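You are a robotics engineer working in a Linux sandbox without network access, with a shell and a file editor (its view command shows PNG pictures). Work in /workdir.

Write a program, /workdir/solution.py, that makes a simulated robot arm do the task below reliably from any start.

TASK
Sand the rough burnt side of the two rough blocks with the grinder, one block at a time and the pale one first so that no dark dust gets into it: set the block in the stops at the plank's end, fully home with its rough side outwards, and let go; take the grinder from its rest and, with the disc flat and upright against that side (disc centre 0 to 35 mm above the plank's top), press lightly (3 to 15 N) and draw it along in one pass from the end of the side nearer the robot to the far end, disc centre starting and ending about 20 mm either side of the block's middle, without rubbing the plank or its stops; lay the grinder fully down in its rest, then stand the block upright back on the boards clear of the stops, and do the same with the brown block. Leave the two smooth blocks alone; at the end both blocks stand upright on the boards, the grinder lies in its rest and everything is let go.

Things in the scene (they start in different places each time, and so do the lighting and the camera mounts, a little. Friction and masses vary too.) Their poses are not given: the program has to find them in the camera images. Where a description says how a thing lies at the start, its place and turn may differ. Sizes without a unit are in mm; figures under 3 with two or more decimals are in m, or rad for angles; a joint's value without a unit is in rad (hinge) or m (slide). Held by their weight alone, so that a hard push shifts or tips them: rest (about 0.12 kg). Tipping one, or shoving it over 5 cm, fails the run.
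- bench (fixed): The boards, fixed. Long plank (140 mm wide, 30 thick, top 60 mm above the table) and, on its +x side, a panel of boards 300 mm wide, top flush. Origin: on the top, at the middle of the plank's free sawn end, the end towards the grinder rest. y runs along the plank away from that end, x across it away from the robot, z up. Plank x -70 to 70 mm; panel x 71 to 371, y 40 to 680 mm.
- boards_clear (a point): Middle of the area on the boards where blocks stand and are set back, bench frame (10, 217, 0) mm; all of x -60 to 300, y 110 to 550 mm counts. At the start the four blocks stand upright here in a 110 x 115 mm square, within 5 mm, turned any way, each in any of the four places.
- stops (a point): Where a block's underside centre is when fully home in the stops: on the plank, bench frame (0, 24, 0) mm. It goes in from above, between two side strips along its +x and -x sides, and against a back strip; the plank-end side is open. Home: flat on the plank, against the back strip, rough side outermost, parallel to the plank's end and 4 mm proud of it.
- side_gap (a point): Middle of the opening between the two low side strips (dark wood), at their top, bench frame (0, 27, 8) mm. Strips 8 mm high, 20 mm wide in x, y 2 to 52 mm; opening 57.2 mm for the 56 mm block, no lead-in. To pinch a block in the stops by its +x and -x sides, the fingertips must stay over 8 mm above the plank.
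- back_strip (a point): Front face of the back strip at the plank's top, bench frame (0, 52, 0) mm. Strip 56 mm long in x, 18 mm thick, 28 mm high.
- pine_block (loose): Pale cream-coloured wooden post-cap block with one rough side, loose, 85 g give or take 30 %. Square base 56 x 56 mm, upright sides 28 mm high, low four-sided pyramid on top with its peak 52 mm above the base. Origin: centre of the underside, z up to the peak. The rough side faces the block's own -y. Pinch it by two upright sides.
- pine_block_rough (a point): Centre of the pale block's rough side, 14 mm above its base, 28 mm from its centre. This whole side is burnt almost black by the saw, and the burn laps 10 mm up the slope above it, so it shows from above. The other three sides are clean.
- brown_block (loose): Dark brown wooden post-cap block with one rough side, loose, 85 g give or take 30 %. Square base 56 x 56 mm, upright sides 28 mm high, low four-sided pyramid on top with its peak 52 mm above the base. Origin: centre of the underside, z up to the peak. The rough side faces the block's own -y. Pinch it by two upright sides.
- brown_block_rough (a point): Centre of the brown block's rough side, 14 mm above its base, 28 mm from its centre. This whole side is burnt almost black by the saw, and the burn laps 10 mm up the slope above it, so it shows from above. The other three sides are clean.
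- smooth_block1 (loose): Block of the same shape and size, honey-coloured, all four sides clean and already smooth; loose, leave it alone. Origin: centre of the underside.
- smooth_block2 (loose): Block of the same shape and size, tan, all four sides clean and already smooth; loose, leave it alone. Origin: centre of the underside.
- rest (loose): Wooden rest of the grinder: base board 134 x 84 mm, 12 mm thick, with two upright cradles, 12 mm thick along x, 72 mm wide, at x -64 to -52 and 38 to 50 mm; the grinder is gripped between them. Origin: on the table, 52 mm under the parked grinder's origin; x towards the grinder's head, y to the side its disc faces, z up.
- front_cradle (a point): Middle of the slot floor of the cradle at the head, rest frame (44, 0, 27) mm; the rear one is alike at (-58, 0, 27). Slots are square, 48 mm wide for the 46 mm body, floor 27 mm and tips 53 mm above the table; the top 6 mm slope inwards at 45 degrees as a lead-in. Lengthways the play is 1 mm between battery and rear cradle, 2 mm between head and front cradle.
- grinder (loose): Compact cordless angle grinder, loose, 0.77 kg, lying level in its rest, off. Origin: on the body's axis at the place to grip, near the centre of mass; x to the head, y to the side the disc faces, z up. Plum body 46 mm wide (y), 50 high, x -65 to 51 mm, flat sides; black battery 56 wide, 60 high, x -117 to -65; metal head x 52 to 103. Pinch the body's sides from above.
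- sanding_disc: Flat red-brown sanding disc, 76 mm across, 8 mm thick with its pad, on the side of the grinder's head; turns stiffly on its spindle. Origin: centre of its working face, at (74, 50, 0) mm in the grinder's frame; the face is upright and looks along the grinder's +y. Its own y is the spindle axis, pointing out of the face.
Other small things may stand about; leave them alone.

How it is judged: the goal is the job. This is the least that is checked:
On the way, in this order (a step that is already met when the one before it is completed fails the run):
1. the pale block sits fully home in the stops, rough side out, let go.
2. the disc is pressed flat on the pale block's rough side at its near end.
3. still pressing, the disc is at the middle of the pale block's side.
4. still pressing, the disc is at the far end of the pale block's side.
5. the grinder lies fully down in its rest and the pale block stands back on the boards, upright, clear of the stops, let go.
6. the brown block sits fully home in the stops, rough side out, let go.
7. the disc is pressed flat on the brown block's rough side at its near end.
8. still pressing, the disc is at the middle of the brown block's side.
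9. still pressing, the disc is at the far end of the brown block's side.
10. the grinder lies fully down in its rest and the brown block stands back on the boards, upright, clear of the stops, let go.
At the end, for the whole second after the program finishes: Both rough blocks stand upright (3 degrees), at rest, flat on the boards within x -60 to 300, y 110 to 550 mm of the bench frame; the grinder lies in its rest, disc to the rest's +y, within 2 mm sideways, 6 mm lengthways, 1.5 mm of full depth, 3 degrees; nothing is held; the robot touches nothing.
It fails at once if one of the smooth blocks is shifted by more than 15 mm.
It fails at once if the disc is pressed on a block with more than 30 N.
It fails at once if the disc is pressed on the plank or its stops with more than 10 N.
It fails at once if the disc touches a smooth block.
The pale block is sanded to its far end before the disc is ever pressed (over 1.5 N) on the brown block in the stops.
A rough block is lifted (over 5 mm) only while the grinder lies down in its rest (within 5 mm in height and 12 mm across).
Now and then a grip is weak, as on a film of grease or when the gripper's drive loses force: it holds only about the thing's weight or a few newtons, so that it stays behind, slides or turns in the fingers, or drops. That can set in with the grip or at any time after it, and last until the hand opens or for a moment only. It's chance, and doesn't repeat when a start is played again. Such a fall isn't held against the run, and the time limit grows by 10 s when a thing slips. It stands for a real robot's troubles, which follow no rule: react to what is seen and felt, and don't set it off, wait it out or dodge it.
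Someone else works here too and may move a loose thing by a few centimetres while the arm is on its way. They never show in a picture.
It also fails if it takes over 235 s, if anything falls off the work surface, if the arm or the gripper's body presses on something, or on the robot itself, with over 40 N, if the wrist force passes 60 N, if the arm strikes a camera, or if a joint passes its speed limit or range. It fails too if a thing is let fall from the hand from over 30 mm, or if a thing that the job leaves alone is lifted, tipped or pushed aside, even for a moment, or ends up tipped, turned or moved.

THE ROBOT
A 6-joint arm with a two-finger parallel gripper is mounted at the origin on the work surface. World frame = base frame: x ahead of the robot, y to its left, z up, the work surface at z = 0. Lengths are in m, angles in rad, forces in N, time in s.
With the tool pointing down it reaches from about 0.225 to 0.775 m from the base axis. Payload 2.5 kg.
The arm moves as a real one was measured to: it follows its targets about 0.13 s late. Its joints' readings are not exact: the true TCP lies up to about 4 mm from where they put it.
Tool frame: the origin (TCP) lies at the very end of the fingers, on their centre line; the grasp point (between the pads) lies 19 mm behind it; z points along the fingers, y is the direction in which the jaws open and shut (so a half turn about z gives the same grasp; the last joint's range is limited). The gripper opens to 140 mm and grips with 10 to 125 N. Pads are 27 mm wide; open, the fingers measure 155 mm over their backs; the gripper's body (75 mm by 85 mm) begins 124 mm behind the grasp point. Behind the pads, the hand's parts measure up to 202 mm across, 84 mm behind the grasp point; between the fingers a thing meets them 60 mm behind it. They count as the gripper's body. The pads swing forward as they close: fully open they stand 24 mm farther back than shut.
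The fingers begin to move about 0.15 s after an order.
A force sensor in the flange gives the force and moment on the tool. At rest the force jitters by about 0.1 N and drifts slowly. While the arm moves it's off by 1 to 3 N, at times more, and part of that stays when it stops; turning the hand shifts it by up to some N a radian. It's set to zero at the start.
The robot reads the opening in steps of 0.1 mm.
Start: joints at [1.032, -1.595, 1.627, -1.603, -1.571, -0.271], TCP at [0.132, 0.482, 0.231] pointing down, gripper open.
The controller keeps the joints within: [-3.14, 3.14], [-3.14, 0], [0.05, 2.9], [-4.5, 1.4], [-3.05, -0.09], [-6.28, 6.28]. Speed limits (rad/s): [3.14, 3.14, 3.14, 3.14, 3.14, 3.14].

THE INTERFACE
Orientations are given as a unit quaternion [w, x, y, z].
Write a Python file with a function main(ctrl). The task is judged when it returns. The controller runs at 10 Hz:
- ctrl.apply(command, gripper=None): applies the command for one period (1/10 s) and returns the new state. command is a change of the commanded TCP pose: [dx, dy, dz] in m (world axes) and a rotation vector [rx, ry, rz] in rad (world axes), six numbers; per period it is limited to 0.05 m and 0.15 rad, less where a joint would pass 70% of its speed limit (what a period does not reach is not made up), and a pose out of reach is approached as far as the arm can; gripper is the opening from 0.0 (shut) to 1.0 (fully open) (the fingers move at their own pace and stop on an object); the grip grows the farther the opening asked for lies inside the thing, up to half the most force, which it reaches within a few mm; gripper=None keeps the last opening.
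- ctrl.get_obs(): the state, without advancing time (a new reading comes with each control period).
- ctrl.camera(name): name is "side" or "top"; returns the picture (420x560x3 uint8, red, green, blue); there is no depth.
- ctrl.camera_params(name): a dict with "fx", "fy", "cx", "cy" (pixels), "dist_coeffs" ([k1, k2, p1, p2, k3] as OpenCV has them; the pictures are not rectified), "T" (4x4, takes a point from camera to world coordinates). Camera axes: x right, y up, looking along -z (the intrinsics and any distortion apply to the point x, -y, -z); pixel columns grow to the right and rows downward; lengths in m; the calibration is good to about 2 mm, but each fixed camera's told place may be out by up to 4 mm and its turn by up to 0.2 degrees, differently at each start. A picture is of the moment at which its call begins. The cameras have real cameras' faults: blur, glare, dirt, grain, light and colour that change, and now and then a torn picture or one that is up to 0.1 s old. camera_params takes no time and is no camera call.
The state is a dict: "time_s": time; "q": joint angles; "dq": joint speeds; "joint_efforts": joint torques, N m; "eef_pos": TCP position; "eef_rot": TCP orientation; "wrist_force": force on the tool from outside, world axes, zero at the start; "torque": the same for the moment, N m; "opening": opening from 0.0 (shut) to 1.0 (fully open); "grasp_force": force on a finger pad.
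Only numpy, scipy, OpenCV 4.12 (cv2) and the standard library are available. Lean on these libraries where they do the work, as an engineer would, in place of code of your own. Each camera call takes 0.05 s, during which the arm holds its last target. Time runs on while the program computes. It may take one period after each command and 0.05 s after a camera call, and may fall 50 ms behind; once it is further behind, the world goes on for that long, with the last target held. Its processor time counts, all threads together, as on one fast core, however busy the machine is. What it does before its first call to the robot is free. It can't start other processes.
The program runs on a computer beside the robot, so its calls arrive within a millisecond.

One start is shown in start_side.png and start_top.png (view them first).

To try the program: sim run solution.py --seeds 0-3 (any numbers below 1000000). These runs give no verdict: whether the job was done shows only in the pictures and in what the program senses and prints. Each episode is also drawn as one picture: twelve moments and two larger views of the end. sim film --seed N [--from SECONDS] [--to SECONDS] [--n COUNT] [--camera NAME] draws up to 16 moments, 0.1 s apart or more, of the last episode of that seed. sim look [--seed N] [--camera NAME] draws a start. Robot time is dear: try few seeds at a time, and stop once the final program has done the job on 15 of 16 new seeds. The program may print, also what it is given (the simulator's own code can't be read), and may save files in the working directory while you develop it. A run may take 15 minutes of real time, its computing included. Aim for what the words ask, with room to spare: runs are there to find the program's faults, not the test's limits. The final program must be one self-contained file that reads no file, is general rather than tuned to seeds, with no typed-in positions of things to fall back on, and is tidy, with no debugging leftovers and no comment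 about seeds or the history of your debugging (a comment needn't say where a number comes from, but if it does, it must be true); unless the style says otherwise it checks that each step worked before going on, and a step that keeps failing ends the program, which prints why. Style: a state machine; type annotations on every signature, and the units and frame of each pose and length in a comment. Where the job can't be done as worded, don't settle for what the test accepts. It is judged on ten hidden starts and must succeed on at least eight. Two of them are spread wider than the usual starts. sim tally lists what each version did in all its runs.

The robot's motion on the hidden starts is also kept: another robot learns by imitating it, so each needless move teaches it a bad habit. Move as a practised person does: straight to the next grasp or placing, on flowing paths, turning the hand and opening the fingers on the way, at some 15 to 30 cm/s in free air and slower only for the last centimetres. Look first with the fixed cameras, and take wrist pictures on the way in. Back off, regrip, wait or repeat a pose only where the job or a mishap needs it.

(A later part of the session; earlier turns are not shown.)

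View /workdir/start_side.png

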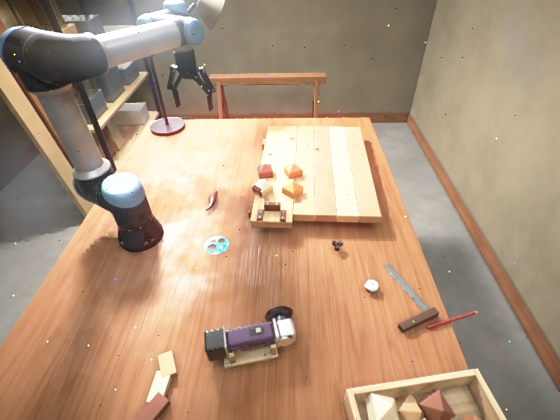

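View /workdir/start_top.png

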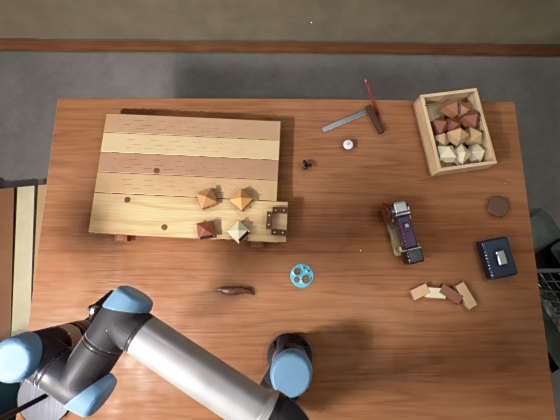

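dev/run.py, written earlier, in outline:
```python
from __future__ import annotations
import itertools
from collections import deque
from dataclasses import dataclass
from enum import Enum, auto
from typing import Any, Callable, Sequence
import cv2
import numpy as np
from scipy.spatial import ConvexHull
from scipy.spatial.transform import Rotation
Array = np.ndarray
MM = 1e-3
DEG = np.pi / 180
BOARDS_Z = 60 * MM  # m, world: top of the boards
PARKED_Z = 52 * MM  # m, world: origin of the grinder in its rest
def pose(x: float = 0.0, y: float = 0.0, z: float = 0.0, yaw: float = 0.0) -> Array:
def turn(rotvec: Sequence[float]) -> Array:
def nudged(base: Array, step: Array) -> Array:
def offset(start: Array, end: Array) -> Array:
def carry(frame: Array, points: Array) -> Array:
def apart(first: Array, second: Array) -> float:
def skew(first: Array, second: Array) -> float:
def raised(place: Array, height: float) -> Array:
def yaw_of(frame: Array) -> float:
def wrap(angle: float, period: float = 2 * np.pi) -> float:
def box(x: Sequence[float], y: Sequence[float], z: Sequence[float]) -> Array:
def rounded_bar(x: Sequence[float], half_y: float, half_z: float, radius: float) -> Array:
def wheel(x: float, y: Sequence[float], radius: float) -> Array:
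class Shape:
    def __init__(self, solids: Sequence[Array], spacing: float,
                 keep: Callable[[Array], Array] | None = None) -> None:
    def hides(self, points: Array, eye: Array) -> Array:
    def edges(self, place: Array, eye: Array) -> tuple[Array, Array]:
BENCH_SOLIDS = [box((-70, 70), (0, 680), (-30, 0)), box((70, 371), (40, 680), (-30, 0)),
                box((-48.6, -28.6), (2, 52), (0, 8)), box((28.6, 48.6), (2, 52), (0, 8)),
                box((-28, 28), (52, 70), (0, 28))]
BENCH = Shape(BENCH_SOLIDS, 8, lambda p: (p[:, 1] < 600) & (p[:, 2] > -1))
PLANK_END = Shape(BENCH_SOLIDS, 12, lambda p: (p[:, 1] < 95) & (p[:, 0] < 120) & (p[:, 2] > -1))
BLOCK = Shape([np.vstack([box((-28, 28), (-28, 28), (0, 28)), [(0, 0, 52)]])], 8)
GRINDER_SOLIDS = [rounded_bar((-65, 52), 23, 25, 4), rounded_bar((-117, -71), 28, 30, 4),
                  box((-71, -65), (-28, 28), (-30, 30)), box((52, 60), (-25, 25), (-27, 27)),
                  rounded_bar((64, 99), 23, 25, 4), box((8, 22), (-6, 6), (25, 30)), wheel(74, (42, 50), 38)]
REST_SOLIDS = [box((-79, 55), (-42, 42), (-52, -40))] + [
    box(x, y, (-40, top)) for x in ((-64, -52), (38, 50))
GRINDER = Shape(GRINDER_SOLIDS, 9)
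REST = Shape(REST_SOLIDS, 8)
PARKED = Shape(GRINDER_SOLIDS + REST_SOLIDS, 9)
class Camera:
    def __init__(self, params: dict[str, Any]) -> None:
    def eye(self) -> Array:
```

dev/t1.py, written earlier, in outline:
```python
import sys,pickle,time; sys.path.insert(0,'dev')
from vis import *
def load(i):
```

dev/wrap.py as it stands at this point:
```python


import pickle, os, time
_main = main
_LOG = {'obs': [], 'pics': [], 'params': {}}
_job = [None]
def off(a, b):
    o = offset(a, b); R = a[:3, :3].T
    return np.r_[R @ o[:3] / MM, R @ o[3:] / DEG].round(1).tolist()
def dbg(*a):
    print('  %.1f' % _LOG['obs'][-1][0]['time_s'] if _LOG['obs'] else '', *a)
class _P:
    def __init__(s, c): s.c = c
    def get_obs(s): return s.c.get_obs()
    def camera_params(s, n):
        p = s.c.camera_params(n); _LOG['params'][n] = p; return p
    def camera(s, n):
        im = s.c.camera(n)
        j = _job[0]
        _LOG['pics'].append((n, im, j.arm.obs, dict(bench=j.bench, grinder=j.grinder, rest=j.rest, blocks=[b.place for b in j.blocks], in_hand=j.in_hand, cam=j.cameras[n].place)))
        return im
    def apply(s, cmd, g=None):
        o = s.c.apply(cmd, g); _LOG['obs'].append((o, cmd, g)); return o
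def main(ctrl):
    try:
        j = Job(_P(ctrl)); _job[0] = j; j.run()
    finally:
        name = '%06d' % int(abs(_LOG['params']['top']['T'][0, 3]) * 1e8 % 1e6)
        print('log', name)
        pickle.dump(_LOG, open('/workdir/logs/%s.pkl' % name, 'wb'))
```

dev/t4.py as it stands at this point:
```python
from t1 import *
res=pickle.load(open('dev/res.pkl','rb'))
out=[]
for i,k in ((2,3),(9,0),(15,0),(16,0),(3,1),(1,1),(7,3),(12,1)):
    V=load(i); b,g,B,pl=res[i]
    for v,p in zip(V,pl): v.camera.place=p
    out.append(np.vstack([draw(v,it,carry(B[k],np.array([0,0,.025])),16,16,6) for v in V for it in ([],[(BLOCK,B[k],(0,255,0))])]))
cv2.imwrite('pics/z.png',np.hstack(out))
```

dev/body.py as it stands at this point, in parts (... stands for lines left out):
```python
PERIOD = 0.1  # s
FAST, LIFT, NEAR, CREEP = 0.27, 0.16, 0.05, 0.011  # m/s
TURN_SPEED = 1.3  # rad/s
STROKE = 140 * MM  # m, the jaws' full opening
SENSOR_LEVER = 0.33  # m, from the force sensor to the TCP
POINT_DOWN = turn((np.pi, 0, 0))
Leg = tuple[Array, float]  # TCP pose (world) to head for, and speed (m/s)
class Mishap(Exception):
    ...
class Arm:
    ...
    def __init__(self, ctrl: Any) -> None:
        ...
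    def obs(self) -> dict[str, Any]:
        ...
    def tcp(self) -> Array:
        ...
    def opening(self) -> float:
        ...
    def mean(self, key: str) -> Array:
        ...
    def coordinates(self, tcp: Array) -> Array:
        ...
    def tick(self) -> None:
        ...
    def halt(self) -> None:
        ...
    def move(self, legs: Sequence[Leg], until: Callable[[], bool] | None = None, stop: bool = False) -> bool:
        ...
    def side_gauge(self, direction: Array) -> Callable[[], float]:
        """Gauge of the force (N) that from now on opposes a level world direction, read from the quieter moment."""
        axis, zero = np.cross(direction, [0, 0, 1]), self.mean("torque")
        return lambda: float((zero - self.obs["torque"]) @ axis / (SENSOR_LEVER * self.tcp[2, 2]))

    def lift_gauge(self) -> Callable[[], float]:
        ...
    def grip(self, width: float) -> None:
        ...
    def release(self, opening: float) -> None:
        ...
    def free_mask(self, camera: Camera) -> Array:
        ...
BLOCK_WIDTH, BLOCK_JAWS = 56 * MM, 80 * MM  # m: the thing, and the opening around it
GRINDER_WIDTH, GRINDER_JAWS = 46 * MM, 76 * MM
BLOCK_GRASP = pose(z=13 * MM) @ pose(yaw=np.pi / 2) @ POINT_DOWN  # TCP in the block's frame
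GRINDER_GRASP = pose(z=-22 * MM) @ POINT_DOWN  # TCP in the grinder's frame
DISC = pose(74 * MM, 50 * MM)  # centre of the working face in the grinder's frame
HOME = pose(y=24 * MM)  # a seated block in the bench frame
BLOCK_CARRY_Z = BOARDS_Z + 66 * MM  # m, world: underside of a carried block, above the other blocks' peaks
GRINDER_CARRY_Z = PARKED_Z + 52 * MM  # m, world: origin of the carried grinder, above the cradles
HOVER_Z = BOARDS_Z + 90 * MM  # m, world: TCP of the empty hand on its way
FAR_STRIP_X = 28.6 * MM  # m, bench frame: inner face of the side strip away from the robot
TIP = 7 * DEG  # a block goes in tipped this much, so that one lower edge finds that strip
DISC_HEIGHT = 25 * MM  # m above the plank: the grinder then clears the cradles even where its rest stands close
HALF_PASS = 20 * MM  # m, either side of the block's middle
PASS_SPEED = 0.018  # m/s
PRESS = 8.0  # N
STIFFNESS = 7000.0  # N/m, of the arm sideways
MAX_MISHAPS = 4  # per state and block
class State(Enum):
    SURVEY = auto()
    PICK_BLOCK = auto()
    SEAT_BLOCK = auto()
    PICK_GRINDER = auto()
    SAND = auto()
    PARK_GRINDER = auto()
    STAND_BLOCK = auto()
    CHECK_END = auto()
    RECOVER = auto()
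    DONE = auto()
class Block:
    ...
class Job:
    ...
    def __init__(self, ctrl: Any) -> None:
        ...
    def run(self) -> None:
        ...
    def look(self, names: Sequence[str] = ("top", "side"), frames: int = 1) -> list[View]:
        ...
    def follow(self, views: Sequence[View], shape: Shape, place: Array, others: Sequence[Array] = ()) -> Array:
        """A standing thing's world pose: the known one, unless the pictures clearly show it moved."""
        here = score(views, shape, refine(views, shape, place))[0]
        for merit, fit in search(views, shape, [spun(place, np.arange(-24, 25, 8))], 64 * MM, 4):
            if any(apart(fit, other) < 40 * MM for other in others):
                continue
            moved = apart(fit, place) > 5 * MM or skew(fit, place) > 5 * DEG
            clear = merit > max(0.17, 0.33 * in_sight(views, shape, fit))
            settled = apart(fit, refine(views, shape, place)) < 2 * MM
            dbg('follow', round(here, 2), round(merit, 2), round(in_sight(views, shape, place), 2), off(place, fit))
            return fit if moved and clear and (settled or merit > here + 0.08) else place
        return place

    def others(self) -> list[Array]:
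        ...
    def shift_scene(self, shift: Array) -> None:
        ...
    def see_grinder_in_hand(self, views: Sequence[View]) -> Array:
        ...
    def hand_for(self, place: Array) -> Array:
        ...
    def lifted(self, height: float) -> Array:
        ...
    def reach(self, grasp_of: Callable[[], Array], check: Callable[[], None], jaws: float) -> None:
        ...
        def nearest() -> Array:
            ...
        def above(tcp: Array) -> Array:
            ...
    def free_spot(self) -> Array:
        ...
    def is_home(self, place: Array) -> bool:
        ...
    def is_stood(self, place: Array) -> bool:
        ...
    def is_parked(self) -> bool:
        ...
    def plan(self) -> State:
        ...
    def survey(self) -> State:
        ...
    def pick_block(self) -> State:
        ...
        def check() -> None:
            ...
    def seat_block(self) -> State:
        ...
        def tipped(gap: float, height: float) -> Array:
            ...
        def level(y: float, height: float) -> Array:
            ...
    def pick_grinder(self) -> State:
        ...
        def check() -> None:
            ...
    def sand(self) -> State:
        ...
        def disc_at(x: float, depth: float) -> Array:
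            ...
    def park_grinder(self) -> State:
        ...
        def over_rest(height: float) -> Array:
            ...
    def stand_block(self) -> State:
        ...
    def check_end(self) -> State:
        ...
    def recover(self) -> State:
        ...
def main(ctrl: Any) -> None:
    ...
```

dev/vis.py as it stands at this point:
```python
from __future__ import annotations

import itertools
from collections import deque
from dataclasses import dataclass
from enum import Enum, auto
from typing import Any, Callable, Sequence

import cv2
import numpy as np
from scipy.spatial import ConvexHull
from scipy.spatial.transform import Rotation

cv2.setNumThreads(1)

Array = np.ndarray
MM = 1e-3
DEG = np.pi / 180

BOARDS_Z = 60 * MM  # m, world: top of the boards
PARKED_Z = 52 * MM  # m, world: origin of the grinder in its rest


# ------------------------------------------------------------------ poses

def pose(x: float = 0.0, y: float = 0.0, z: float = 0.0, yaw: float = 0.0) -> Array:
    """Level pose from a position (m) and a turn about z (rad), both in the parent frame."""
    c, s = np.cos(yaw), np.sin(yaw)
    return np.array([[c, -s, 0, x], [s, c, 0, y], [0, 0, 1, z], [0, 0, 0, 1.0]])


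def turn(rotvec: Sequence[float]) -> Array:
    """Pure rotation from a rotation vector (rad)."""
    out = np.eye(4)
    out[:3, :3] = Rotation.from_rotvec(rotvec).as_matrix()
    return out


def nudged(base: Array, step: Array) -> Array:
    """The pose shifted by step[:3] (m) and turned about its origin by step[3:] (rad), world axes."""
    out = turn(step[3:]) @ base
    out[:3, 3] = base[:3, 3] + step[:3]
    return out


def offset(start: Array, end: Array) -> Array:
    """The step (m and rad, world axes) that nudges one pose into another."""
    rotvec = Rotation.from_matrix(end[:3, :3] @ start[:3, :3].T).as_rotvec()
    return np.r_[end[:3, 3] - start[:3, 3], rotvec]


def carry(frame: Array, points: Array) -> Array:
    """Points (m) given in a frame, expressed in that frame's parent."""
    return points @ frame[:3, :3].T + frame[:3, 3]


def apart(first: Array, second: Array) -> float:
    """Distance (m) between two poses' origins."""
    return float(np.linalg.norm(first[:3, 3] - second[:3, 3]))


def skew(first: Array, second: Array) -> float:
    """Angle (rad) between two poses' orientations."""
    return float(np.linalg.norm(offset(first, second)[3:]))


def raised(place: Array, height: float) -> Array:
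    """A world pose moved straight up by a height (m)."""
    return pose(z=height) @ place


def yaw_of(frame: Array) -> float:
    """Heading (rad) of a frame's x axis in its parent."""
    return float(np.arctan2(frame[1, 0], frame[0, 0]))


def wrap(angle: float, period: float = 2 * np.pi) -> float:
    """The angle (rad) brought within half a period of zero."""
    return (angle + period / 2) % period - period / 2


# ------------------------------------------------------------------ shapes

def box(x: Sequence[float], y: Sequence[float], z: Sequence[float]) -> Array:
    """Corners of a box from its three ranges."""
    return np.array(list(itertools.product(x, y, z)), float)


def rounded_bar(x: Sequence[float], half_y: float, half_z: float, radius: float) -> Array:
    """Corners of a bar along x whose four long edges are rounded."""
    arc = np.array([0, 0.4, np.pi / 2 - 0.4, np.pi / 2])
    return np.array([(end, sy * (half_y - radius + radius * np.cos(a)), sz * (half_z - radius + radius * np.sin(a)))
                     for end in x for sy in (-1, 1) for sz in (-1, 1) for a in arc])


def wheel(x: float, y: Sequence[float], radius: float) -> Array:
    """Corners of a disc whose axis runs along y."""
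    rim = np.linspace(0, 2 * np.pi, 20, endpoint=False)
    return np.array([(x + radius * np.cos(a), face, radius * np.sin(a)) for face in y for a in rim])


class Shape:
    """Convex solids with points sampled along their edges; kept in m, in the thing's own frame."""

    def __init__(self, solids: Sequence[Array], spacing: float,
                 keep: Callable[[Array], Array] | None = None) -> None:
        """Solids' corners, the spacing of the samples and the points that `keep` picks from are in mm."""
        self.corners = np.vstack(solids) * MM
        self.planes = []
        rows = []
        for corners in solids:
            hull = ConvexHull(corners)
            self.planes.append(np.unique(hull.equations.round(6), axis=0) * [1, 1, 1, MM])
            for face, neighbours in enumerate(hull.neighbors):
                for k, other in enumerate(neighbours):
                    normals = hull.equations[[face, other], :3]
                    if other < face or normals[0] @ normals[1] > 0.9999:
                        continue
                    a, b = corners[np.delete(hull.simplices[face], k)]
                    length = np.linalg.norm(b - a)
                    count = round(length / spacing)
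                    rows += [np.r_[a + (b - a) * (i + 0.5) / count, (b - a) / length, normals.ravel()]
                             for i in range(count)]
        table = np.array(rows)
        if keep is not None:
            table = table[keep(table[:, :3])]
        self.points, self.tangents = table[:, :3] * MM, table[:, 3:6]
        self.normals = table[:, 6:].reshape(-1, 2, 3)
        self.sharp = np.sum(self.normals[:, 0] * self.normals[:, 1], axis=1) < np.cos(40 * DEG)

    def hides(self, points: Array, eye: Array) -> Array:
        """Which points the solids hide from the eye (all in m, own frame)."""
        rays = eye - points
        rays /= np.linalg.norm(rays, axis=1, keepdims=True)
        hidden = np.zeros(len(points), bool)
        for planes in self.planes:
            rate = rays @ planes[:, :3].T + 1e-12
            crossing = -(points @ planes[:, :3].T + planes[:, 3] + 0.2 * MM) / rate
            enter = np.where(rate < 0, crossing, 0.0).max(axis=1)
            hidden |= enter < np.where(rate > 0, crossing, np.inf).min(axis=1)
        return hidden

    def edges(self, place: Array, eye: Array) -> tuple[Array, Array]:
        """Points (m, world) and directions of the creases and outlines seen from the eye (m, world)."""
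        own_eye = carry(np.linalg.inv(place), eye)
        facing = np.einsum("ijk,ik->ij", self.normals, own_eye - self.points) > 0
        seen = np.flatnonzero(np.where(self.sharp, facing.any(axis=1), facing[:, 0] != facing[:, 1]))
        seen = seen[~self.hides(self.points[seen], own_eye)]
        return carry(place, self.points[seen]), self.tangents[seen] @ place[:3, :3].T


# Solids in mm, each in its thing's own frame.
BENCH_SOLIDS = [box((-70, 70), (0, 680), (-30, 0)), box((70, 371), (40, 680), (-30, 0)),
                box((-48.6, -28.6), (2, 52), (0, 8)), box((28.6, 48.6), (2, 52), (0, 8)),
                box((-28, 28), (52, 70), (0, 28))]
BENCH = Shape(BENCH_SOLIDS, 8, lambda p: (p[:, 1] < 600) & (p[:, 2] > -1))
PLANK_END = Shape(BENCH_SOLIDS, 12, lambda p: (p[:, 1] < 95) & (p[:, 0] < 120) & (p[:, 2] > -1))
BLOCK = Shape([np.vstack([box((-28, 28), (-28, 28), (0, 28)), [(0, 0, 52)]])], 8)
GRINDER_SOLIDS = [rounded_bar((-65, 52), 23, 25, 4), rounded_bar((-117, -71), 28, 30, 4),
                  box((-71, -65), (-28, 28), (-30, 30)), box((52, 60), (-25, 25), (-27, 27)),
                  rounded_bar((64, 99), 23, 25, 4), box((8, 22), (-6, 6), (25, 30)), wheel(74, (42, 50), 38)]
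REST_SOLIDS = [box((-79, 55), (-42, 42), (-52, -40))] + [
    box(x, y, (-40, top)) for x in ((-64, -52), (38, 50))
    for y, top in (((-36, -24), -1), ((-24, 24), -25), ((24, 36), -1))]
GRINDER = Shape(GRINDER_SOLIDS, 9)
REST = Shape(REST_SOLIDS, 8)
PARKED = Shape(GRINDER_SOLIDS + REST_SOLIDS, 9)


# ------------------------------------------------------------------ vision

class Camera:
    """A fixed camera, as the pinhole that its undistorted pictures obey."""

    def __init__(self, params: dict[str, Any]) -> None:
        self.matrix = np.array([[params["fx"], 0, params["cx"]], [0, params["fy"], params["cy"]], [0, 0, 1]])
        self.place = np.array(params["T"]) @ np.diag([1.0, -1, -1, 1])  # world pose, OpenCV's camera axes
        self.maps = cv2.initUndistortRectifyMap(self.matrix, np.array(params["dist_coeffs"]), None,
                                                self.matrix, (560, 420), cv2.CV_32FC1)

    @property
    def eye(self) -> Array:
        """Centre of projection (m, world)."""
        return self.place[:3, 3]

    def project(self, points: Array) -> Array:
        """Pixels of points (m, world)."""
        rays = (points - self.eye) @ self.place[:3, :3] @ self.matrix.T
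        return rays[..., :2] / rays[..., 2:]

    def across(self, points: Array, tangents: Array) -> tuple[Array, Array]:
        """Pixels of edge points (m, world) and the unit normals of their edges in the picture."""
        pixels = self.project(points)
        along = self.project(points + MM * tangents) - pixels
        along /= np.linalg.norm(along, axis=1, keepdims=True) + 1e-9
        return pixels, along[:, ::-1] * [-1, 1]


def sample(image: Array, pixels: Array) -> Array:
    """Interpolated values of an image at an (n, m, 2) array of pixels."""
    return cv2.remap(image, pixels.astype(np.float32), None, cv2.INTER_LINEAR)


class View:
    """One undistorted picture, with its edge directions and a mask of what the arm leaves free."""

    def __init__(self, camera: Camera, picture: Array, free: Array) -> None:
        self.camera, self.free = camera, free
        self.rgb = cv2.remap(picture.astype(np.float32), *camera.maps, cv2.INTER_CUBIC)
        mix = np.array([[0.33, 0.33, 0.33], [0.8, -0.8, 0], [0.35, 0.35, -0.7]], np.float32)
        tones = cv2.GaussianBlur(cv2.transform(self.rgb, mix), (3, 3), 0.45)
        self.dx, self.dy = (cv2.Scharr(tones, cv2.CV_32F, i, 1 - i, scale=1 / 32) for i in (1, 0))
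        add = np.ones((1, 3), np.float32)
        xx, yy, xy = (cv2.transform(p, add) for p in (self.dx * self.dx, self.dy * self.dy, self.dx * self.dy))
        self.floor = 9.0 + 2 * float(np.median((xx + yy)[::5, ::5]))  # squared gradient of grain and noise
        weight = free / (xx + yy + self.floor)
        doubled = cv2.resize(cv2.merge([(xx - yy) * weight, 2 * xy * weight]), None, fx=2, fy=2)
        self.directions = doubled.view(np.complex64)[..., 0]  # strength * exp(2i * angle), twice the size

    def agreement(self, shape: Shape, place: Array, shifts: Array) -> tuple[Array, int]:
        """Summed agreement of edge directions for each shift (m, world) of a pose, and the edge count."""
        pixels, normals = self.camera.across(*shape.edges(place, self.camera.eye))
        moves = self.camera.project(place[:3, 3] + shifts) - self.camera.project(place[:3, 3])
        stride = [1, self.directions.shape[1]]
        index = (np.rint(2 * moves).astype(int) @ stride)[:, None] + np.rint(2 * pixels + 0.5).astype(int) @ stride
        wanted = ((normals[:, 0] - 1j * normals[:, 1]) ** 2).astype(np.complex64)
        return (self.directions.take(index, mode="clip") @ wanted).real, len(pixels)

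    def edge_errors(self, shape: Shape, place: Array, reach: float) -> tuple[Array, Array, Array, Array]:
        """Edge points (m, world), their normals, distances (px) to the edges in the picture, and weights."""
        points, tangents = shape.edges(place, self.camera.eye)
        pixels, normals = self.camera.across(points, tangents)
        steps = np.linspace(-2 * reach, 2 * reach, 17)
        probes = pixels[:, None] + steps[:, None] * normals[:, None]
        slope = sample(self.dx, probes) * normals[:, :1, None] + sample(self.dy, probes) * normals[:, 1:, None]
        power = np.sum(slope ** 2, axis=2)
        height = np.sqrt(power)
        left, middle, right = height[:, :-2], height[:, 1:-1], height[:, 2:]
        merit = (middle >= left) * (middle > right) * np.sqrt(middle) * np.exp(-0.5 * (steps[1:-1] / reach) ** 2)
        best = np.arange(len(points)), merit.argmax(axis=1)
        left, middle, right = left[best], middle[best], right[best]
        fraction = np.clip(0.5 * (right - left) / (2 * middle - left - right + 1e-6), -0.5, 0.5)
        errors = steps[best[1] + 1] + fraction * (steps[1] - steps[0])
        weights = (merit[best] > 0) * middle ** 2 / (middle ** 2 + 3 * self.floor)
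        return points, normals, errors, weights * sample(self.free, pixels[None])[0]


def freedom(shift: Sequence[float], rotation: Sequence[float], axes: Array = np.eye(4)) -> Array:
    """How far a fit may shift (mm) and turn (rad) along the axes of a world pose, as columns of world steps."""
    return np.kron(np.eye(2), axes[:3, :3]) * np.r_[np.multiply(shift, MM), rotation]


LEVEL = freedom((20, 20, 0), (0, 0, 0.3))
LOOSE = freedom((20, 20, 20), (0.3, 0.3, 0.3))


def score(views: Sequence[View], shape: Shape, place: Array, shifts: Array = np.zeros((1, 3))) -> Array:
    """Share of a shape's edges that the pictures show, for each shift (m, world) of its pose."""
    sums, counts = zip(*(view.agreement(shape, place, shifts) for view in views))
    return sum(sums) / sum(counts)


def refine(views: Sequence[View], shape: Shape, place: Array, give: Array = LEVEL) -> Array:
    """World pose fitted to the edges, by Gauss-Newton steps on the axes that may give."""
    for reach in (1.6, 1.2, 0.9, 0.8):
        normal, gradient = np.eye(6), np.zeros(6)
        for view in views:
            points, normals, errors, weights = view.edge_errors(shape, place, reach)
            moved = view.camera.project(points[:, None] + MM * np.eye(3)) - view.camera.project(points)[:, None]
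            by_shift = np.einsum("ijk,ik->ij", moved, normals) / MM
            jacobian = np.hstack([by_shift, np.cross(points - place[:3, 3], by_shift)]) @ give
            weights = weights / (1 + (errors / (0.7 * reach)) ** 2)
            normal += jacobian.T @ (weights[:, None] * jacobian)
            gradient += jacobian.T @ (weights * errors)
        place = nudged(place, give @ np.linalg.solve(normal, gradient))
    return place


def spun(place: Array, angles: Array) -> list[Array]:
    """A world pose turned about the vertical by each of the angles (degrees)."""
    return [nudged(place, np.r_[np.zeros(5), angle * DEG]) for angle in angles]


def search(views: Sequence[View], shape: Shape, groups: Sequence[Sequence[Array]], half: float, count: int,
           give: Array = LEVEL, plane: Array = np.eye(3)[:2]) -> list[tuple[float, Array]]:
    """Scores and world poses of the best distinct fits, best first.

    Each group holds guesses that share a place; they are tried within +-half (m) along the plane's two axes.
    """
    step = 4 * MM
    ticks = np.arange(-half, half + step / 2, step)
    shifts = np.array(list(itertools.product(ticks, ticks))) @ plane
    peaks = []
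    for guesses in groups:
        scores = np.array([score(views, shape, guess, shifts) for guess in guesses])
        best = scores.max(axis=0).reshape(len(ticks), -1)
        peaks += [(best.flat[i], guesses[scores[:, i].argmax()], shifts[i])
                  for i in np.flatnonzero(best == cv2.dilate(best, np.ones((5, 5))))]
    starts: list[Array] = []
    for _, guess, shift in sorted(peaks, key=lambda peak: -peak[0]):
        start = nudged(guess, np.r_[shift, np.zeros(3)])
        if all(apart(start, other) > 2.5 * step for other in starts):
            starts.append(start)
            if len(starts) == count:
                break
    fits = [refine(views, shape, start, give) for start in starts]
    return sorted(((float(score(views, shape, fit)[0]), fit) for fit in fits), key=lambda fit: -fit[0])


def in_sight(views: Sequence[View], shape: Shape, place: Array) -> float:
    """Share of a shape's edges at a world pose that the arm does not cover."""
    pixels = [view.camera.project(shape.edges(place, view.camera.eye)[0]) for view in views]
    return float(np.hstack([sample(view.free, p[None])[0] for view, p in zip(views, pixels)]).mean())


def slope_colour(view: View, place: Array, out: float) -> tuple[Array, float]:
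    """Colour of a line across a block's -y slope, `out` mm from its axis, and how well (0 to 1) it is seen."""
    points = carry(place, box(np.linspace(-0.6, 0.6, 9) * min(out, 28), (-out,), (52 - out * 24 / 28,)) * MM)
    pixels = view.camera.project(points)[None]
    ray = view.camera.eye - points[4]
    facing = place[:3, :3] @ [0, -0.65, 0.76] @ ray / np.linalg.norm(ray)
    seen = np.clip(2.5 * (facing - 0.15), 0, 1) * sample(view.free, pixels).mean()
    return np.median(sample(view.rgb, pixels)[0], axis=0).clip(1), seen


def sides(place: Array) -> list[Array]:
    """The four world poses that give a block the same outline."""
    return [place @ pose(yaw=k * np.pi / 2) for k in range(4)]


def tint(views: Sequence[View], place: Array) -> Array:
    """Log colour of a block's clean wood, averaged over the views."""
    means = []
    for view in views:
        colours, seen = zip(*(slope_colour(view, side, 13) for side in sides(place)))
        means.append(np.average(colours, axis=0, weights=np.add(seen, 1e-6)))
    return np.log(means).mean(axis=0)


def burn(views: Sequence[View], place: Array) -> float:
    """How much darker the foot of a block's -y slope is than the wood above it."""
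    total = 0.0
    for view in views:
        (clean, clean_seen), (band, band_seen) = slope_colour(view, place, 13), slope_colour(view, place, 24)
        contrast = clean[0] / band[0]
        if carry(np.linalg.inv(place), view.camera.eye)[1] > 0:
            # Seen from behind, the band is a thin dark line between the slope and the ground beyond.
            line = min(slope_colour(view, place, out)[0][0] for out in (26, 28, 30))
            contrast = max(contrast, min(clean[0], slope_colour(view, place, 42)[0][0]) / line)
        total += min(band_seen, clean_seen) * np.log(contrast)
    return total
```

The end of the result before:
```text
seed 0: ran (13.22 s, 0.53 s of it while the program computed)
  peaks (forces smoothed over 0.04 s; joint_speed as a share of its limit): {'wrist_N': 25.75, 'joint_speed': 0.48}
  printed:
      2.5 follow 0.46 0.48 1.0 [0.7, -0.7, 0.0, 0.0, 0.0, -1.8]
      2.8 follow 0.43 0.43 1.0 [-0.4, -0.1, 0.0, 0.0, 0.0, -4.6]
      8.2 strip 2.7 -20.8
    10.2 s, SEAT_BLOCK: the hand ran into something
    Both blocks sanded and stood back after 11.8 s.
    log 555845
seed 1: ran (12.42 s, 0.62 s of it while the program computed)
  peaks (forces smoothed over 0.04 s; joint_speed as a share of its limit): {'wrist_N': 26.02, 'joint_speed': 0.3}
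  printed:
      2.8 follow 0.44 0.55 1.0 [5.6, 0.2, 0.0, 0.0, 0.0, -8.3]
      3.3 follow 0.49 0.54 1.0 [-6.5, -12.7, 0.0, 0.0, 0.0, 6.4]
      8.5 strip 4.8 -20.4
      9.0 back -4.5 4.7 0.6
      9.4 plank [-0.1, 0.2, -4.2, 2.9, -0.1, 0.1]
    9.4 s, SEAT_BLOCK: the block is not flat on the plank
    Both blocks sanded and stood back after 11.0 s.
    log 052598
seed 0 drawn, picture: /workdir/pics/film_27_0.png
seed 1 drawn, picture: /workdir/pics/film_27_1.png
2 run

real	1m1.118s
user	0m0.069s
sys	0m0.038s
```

```bash
cd /workdir; sed -i 's/(SENSOR_LEVER \* self.tcp\[2, 2\])/(-SENSOR_LEVER * self.tcp[2, 2])/' dev/body.py; cat > dev/lv.py <<'E'
import sys,pickle; sys.path.insert(0,'dev')
from run import *
from t1 import draw
class Fake:
    def __init__(s,o): s.o=o
    def get_obs(s): return s.o
def loadlog(n): return pickle.load(open('logs/%s.pkl'%n,'rb'))
def view(L,k):
    n,im,o,st=L['pics'][k]
    c=Camera(L['params'][n]); c.place=st['cam']; a=Arm(Fake(o))
    return View(c,im,a.free_mask(c)),a,st
def tile(L,k,hw=64,hh=56,s=3,ctr=None):
    v,a,st=view(L,k)
    it=[(BLOCK,b,(255,0,0)) for b in st['blocks'][:2]]+[(REST,st['rest'],(255,255,0)),(GRINDER,a.tcp@st['in_hand'] if 40<a.opening/MM<48 else st['grinder'],(0,255,0))]
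    e=v.free-cv2.erode(v.free,np.ones((2,2))); v.rgb[e>0]=v.rgb[e>0]*.5+(120,0,0)
    p=a.tcp[:3,3].copy(); p[2]=.09
    im=draw(v,it,p if ctr is None else ctr,hw,hh,s); cv2.putText(im,'%d %s %.1f'%(k,L['pics'][k][0],a.obs['time_s']),(3,15),0,.5,(0,255,255)); return im
def sheet(T,n=4):
    while len(T)%n: T.append(T[0]*0)
    cv2.imwrite('pics/z.png',np.vstack([np.hstack(T[i:i+n]) for i in range(0,len(T),n)]))
if __name__=='__main__':
    T=[]
    for n in sys.argv[1:]:
        n,_,r=n.partition(':'); L=loadlog(n)
        ks=eval(r) if r else range(4,len(L['pics']))
        T+=[tile(L,k) for k in ks]
    sheet(T)
E
python3 dev/lv.py 555845:4,5,6,7 052598:4,5,6,7
```

View /workdir/pics/z.png

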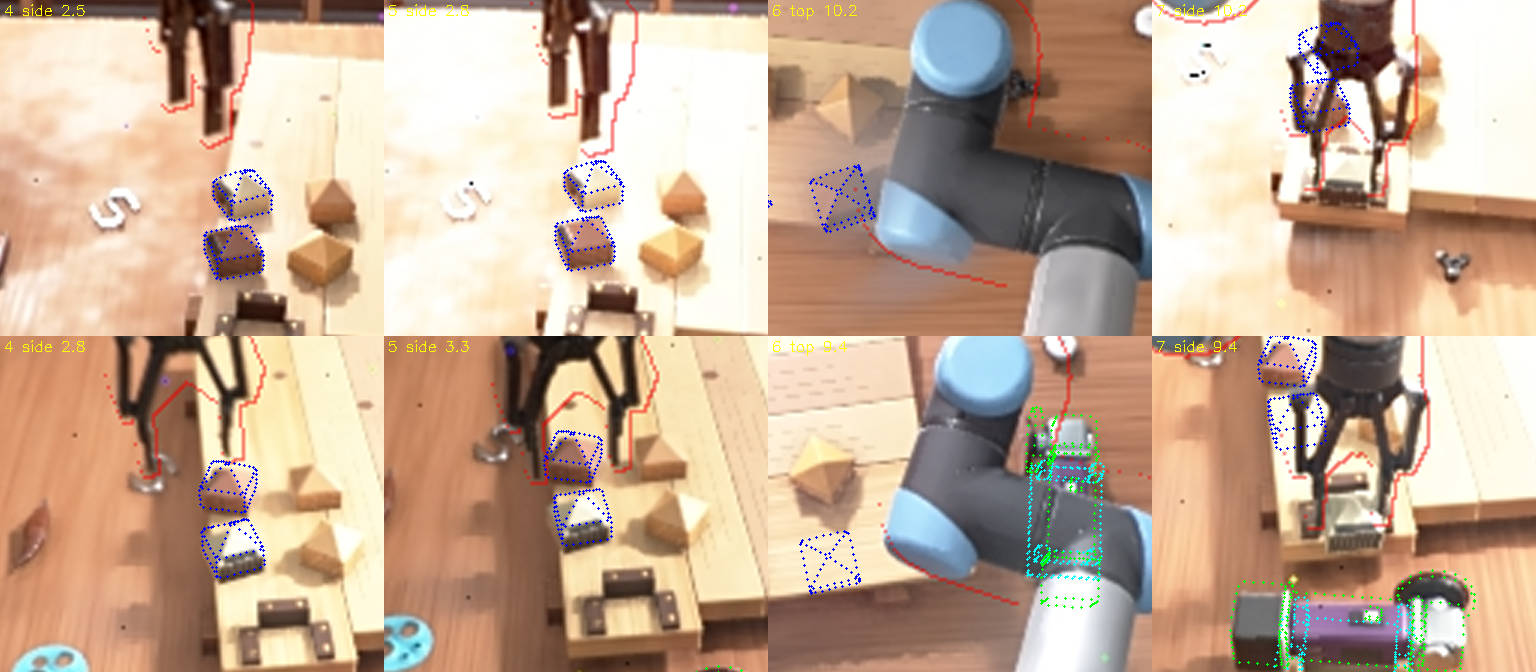

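```bash
cd /workdir; python3 - <<'E'
s=open('dev/body.py').read()
a=s.index("            moved = apart(fit, place) > 5"); b=s.index("        return place\n",a)
s=s[:a]+'''            moved = apart(fit, place) > 9 * MM or skew(fit, place) > 12 * DEG
            clear = merit > max(0.17, 0.33 * in_sight(views, shape, fit), 1.5 * here)
            dbg('follow', round(here, 2), round(merit, 2), round(in_sight(views, shape, place), 2), off(place, fit), 'MOVED' * int(moved and clear))
            return fit if moved and clear else place
'''+s[b:]
s=s.replace("here = score(views, shape, refine(views, shape, place))[0]","here = score(views, shape, place, box(*[(-2 * MM, 0, 2 * MM)] * 2, (0,))).max()")
open('dev/body.py','w').write(s)
E
cat > dev/go.sh <<'E'
cd /workdir; cat dev/vis.py dev/body.py dev/wrap.py > dev/run.py; sim run dev/run.py --seeds $1 | grep -v drawn
E
sh dev/go.sh 0-3
```

```text
seed 0: ran (64.31 s, 0.61 s of it while the program computed)
  peaks (forces smoothed over 0.04 s; joint_speed as a share of its limit): {'wrist_N': 26.5, 'joint_speed': 0.5}
  printed:
      2.6 follow 0.5 0.5 1.0 [1.8, -1.4, 0.0, 0.0, 0.0, 1.0] 
      2.9 follow 0.51 0.48 1.0 [0.7, -0.7, 0.0, 0.0, 0.0, -1.2] 
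      8.1 strip 2.1 6.9
      9.9 back 1.2 11.0 3.4
      10.4 plank [-0.1, -0.1, -0.1, 0.0, -0.0, 0.0]
      12.2 follow 0.59 0.6 1.0 [0.1, -0.0, 0.0, 0.0, 0.0, -0.3] 
      12.7 follow 0.57 0.56 0.92 [0.2, -0.4, 0.0, 0.0, 0.0, -0.5] 
      14.2 gripped [0.5, -1.0, 0.0, 0.0, 0.0, -0.7] [-0.1  1.   0. ] [0.52] [0.2, 0.0, -0.3, -0.0, 0.0, -0.0]
      16.5 in hand [0.45] [0.9, 0.9, 1.0, -0.0, 0.1, 0.0] 0.44 [1.0, 0.7, 2.4, -0.0, -0.1, -0.0]
      17.5 face 0.5 5.5
      20.9 pass [7.9, 5.4, 5.7, 6.7, 7.8, 8.1, 8.1, 8.2, 8.2, 8.2, 8.2, 8.1, 8.0, 8.1, 8.1, 8.0, 8.0, 8.0, 8.0, 7.9, 7.9, 7.9, 8.0, 7.9, 7.9, 7.9, 7.9, 7.9, 7.9, 7.8, 7.8, 7.8, 7.8, 7.8] 1.2
      20.9 in hand [0.47] [-0.3, 0.9, 0.1, 0.0, 0.2, 0.0] 0.47 [-0.3, 0.9, 0.1, 0.0, 0.2, 0.0]
      20.9 follow 0.51 0.51 0.88 [-0.8, 1.4, 0.0, 0.0, 0.0, 0.1] 
      22.9 in hand [0.5] [0.6, 2.7, -2.2, 0.0, 0.7, 0.0] 0.52 [0.7, 3.0, -1.9, 0.0, 0.3, 0.0]
      24.9 parked [-0.2, -0.3, 0.0, 0.0, -0.0, 0.0] 9.9
      26.9 follow 0.51 0.5 1.0 [0.4, 1.6, 0.0, 0.0, 0.0, -1.1] 
      27.2 follow 0.52 0.49 1.0 [0.8, 1.4, 0.0, 0.0, 0.0, -3.1] 
      31.6 stood [0.0, -0.0, -0.3, -0.0, 0.0, 0.0]
      33.1 follow 0.67 0.65 1.0 [1.0, -0.7, 0.0, 0.0, 0.0, -2.6] 
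      33.4 follow 0.67 0.66 1.0 [0.5, -0.7, 0.0, 0.0, 0.0, -1.1] 
      37.9 strip 0.0 6.2
      39.4 back 1.7 7.3 4.0
      39.9 plank [-0.2, -0.1, -0.2, 0.0, -0.1, 0.0]
      41.7 follow 0.61 0.61 1.0 [0.1, 0.6, 0.0, 0.0, 0.0, -0.4] 
      42.2 follow 0.56 0.56 0.92 [0.1, 0.4, 0.0, 0.0, 0.0, -0.6] 
      43.7 gripped [0.3, 0.2, 0.0, 0.0, 0.0, -0.7] [ 0.  -0.2 -0. ] [0.52] [0.1, 0.1, -0.3, -0.0, 0.0, 0.0]
      46.0 in hand [0.44] [0.6, 1.3, 0.6, 0.0, 0.4, -0.0] 0.44 [0.9, 0.9, 2.0, 0.0, -0.1, 0.0]
      47.0 face 0.6 5.0
      50.4 pass [7.4, 5.1, 5.4, 6.4, 7.5, 7.8, 7.9, 8.0, 8.0, 8.1, 8.1, 8.1, 8.1, 8.0, 8.1, 8.1, 8.0, 8.0, 8.0, 8.0, 8.1, 8.0, 8.1, 8.0, 8.0, 8.0, 7.9, 8.0, 8.0, 7.8, 7.8, 7.8, 7.8, 7.8] 1.2
      50.4 in hand [0.47] [-0.3, 0.8, 0.5, -0.0, -0.2, 0.0] 0.47 [-0.3, 0.8, 0.5, -0.0, -0.2, 0.0]
      50.4 follow 0.51 0.51 0.88 [-0.8, 1.5, 0.0, 0.0, 0.0, 0.1] 
      52.4 in hand [0.5] [0.2, 2.9, -3.4, 0.0, 0.7, -0.0] 0.52 [0.4, 3.2, -2.4, 0.0, 0.2, -0.0]
      54.7 parked [-0.2, -0.4, 3.2, 0.0, -0.0, -0.0] 12.4
      56.7 follow 0.41 0.43 1.0 [-1.9, 14.2, 0.0, 0.0, 0.0, -4.6] 
      57.0 follow 0.44 0.42 1.0 [1.0, -0.7, 0.0, 0.0, 0.0, 0.7] 
      61.5 stood [0.2, 0.4, 0.2, -0.1, 0.0, -0.0]
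    Both blocks sanded and stood back after 62.9 s.
    log 555845
seed 1: ran (13.24 s, 0.64 s of it while the program computed)
  peaks (forces smoothed over 0.04 s; joint_speed as a share of its limit): {'wrist_N': 12.94, 'joint_speed': 0.3}
  printed:
      2.8 follow 0.51 0.51 1.0 [6.1, 1.6, 0.0, 0.0, 0.0, -8.0] 
      3.1 follow 0.48 0.49 1.0 [5.3, 0.8, 0.0, 0.0, 0.0, -8.0] 
      8.1 strip 4.5 4.4
    10.2 s, SEAT_BLOCK: the back strip was not felt
    Both blocks sanded and stood back after 11.8 s.
    log 052598
seed 2: ran (67.71 s, 0.61 s of it while the program computed)
  peaks (forces smoothed over 0.04 s; joint_speed as a share of its limit): {'wrist_N': 17.31, 'joint_speed': 0.5}
  printed:
      3.2 follow 0.51 0.51 1.0 [4.5, 3.6, 0.0, 0.0, 0.0, 5.3] 
      3.5 follow 0.47 0.47 1.0 [6.3, 4.0, 0.0, 0.0, 0.0, 7.9] 
      9.5 strip -1.0 7.3
      11.9 back 0.7 17.7 7.2
      12.5 plank [0.3, -0.3, 0.1, 0.0, 0.1, 0.0]
      16.9 follow 0.53 0.53 0.99 [-0.5, 0.0, 0.0, 0.0, 0.0, 0.7] 
      17.4 follow 0.52 0.51 0.98 [-0.5, 0.3, 0.0, 0.0, 0.0, 0.7] 
      18.9 gripped [0.1, 1.3, 0.0, 0.0, 0.0, 0.3] [-0.4 -1.5 -0. ] [0.47] [0.4, 0.3, -0.5, -0.0, 0.1, 0.0]
      20.9 in hand [0.49] [0.9, 0.3, 0.2, 0.0, -0.3, 0.0] 0.49 [0.9, 0.3, 0.2, 0.0, -0.3, 0.0]
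      21.8 face -0.3 2.9
      25.2 pass [5.1, 3.7, 4.1, 5.0, 5.9, 6.2, 6.3, 6.5, 6.6, 6.7, 6.9, 7.1, 7.3, 7.4, 7.5, 7.6, 7.7, 7.7, 7.8, 7.8, 7.9, 7.8, 8.0, 7.9, 7.8, 7.7, 7.8, 7.7, 7.7, 7.7, 7.7, 7.7, 7.7, 7.7] 1.5
      25.2 in hand [0.53] [0.5, 0.5, -0.6, 0.0, -0.4, -0.0] 0.53 [0.5, 0.5, -0.6, 0.0, -0.4, -0.0]
      25.2 follow 0.28 0.27 0.67 [0.3, -0.7, 0.0, 0.0, 0.0, 0.7] 
      26.8 in hand [0.55] [-0.2, 2.1, -0.8, 0.0, -0.6, -0.0] 0.55 [-0.2, 2.1, -0.8, 0.0, -0.6, -0.0]
      28.8 parked [-0.3, -0.1, -0.0, 0.0, -0.1, 0.0] 12.4
      30.7 follow 0.42 0.42 1.0 [-0.9, -2.2, 0.0, 0.0, 0.0, 1.8] 
      31.0 follow 0.48 0.46 1.0 [-0.6, -1.0, 0.0, 0.0, 0.0, 1.4] 
      35.2 stood [0.0, 0.0, -0.2, -0.0, 0.0, 0.0]
      36.6 follow 0.5 0.48 0.91 [0.7, -0.3, 0.0, 0.0, 0.0, 0.3] 
      36.9 follow 0.49 0.46 1.0 [1.8, -2.2, 0.0, 0.0, 0.0, -0.8] 
      42.3 strip 0.1 5.1
      44.2 back 3.8 9.4 3.7
      44.7 plank [-0.2, 0.1, -0.2, -0.0, -0.1, 0.0]
      46.4 follow 0.53 0.54 1.0 [-0.4, 0.1, 0.0, 0.0, 0.0, 0.4] 
      46.9 follow 0.51 0.52 0.98 [-0.6, 0.6, 0.0, 0.0, 0.0, 0.7] 
      48.4 gripped [-0.1, 0.2, 0.0, 0.0, 0.0, 0.1] [-0.1 -0.3 -0. ] [0.5] [-0.3, -0.1, -0.3, 0.0, -0.0, 0.0]
      50.4 in hand [0.47] [0.6, 0.1, 0.5, 0.0, -0.2, 0.0] 0.47 [0.6, 0.1, 0.5, 0.0, -0.2, 0.0]
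      51.3 face -0.2 2.8
      54.7 pass [5.2, 3.9, 4.3, 5.2, 6.1, 6.4, 6.5, 6.6, 6.7, 6.8, 7.0, 7.1, 7.3, 7.4, 7.5, 7.6, 7.7, 7.8, 7.7, 7.8, 7.8, 7.8, 7.7, 7.8, 7.7, 7.7, 7.6, 7.7, 7.6, 7.6, 7.6, 7.7, 7.7, 7.7] 1.5
      54.7 in hand [0.54] [-0.1, 0.6, -0.8, -0.0, -0.2, -0.0] 0.54 [-0.1, 0.6, -0.8, -0.0, -0.2, -0.0]
      54.7 follow 0.28 0.27 0.67 [0.2, -0.6, 0.0, 0.0, 0.0, 0.8] 
      56.3 in hand [0.51] [-0.1, 1.9, -2.2, 0.0, -0.8, 0.0] 0.51 [-0.1, 1.9, -2.2, 0.0, -0.8, 0.0]
      58.3 parked [0.3, 0.1, -0.0, -0.0, 0.1, 0.0] 11.8
      60.2 follow 0.7 0.72 1.0 [1.9, -2.9, 0.0, 0.0, 0.0, -1.4] 
      60.5 follow 0.7 0.71 1.0 [1.6, -2.7, 0.0, 0.0, 0.0, -1.7] 
      64.9 stood [-0.0, 0.0, -0.2, 0.0, -0.0, 0.0]
    Both blocks sanded and stood back after 66.3 s.
    log 020209
seed 3: ran (68.47 s, 1.17 s of it while the program computed)
  peaks (forces smoothed over 0.04 s; joint_speed as a share of its limit): {'wrist_N': 19.03, 'joint_speed': 0.54}
  printed:
      2.8 follow 0.51 0.5 1.0 [-5.0, 7.9, 0.0, 0.0, 0.0, 3.9] 
      3.0 follow 0.54 0.55 1.0 [-5.0, 6.8, 0.0, 0.0, 0.0, 3.0] 
      9.3 strip 2.6 2.1
      12.5 back 9.4 17.4 6.6
      13.0 plank [0.3, -0.2, -0.1, 0.0, 0.1, 0.0]
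      14.8 follow 0.55 0.56 1.0 [-0.0, 0.9, 0.0, 0.0, 0.0, -1.3] 
      15.2 follow 0.53 0.53 0.98 [0.2, 0.8, 0.0, 0.0, 0.0, -1.3] 
      16.8 gripped [0.4, 0.5, 0.0, 0.0, 0.0, -1.4] [-0.1 -0.4 -0. ] [0.49] [0.3, -0.0, -0.3, -0.0, 0.0, -0.0]
      19.0 in hand [0.48] [0.4, 1.3, -3.1, 0.0, 1.1, -0.0] 0.48 [0.4, 1.2, -3.7, -0.0, 0.9, -0.0]
      20.5 face 5.2 2.7
      23.9 pass [5.2, 4.3, 5.1, 6.3, 7.4, 7.7, 7.8, 7.8, 8.1, 8.2, 8.2, 8.3, 8.4, 8.4, 8.4, 8.5, 8.5, 8.5, 8.5, 8.5, 8.5, 8.5, 8.5, 8.4, 8.4, 8.3, 8.3, 8.2, 8.2, 8.2, 8.1, 8.1, 8.1, 8.1] 1.0
      23.9 in hand [0.53] [0.3, 1.2, -3.4, -0.0, 1.0, -0.0] 0.51 [0.2, 1.4, -4.2, 0.0, 0.8, -0.0]
      23.9 follow 0.52 0.53 1.0 [0.2, 0.1, 0.0, 0.0, 0.0, -0.5] 
      25.8 in hand [0.53] [-0.3, 2.5, -2.3, -0.0, 1.0, 0.0] 0.53 [-0.1, 2.7, -0.7, -0.0, 0.7, -0.0]
      27.9 parked [-0.3, -0.2, -0.0, 0.0, -0.0, 0.0] 13.0
      29.9 follow 0.42 0.41 1.0 [0.7, 3.7, 0.0, 0.0, 0.0, 2.1] 
      30.1 follow 0.46 0.46 1.0 [1.5, -1.4, 0.0, 0.0, 0.0, 1.3] 
      34.6 stood [0.0, -0.0, -0.2, -0.0, -0.0, 0.0]
      36.2 follow 0.68 0.65 1.0 [4.2, -1.4, 0.0, 0.0, 0.0, -2.8] 
      36.4 follow 0.63 0.6 0.93 [4.1, -1.9, 0.0, 0.0, 0.0, -2.4] 
      41.4 strip 0.2 5.1
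      43.4 back 5.9 7.6 8.1
      44.0 plank [0.3, -0.3, 0.2, 0.0, 0.1, 0.0]
      45.8 follow 0.56 0.56 1.0 [0.0, 0.2, 0.0, 0.0, 0.0, -1.1] 
      46.2 follow 0.52 0.52 0.98 [0.1, 0.0, 0.0, 0.0, 0.0, -1.2] 
      47.8 gripped [0.2, -0.0, 0.0, 0.0, 0.0, -1.0] [-0.  -0.1 -0. ] [0.5] [0.2, 0.1, -0.3, -0.0, 0.0, 0.0]
      50.0 in hand [0.48] [0.3, 1.1, -2.0, -0.0, 0.5, -0.0] 0.48 [0.3, 1.1, -2.0, -0.0, 0.5, -0.0]
      51.5 face 5.1 3.1
      54.9 pass [5.6, 4.5, 5.1, 6.3, 7.4, 7.7, 7.8, 7.9, 8.1, 8.2, 8.3, 8.3, 8.4, 8.4, 8.5, 8.5, 8.5, 8.5, 8.4, 8.5, 8.5, 8.5, 8.5, 8.4, 8.3, 8.3, 8.3, 8.2, 8.2, 8.1, 8.1, 8.1, 8.1, 8.1] 1.0
      54.9 in hand [0.52] [-0.1, 1.4, -3.4, -0.0, 1.3, 0.0] 0.53 [-0.1, 1.4, -3.8, -0.0, 1.2, -0.0]
      54.9 follow 0.51 0.51 1.0 [0.1, 0.1, 0.0, 0.0, 0.0, -0.2] 
      56.8 in hand [0.53] [-0.5, 2.1, -2.0, 0.0, 0.9, 0.0] 0.52 [-0.2, 2.5, -0.1, 0.0, 0.2, -0.0]
      58.9 parked [-0.3, -0.2, -0.0, 0.0, -0.1, -0.0] 11.8
      60.9 follow 0.66 0.66 1.0 [2.1, 1.2, 0.0, 0.0, 0.0, 1.1] 
      61.1 follow 0.68 0.67 1.0 [2.4, 0.7, 0.0, 0.0, 0.0, 0.4] 
      65.7 stood [0.1, 0.0, -0.1, -0.0, 0.0, 0.0]
    Both blocks sanded and stood back after 67.1 s.
    log 346453
4 run
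```

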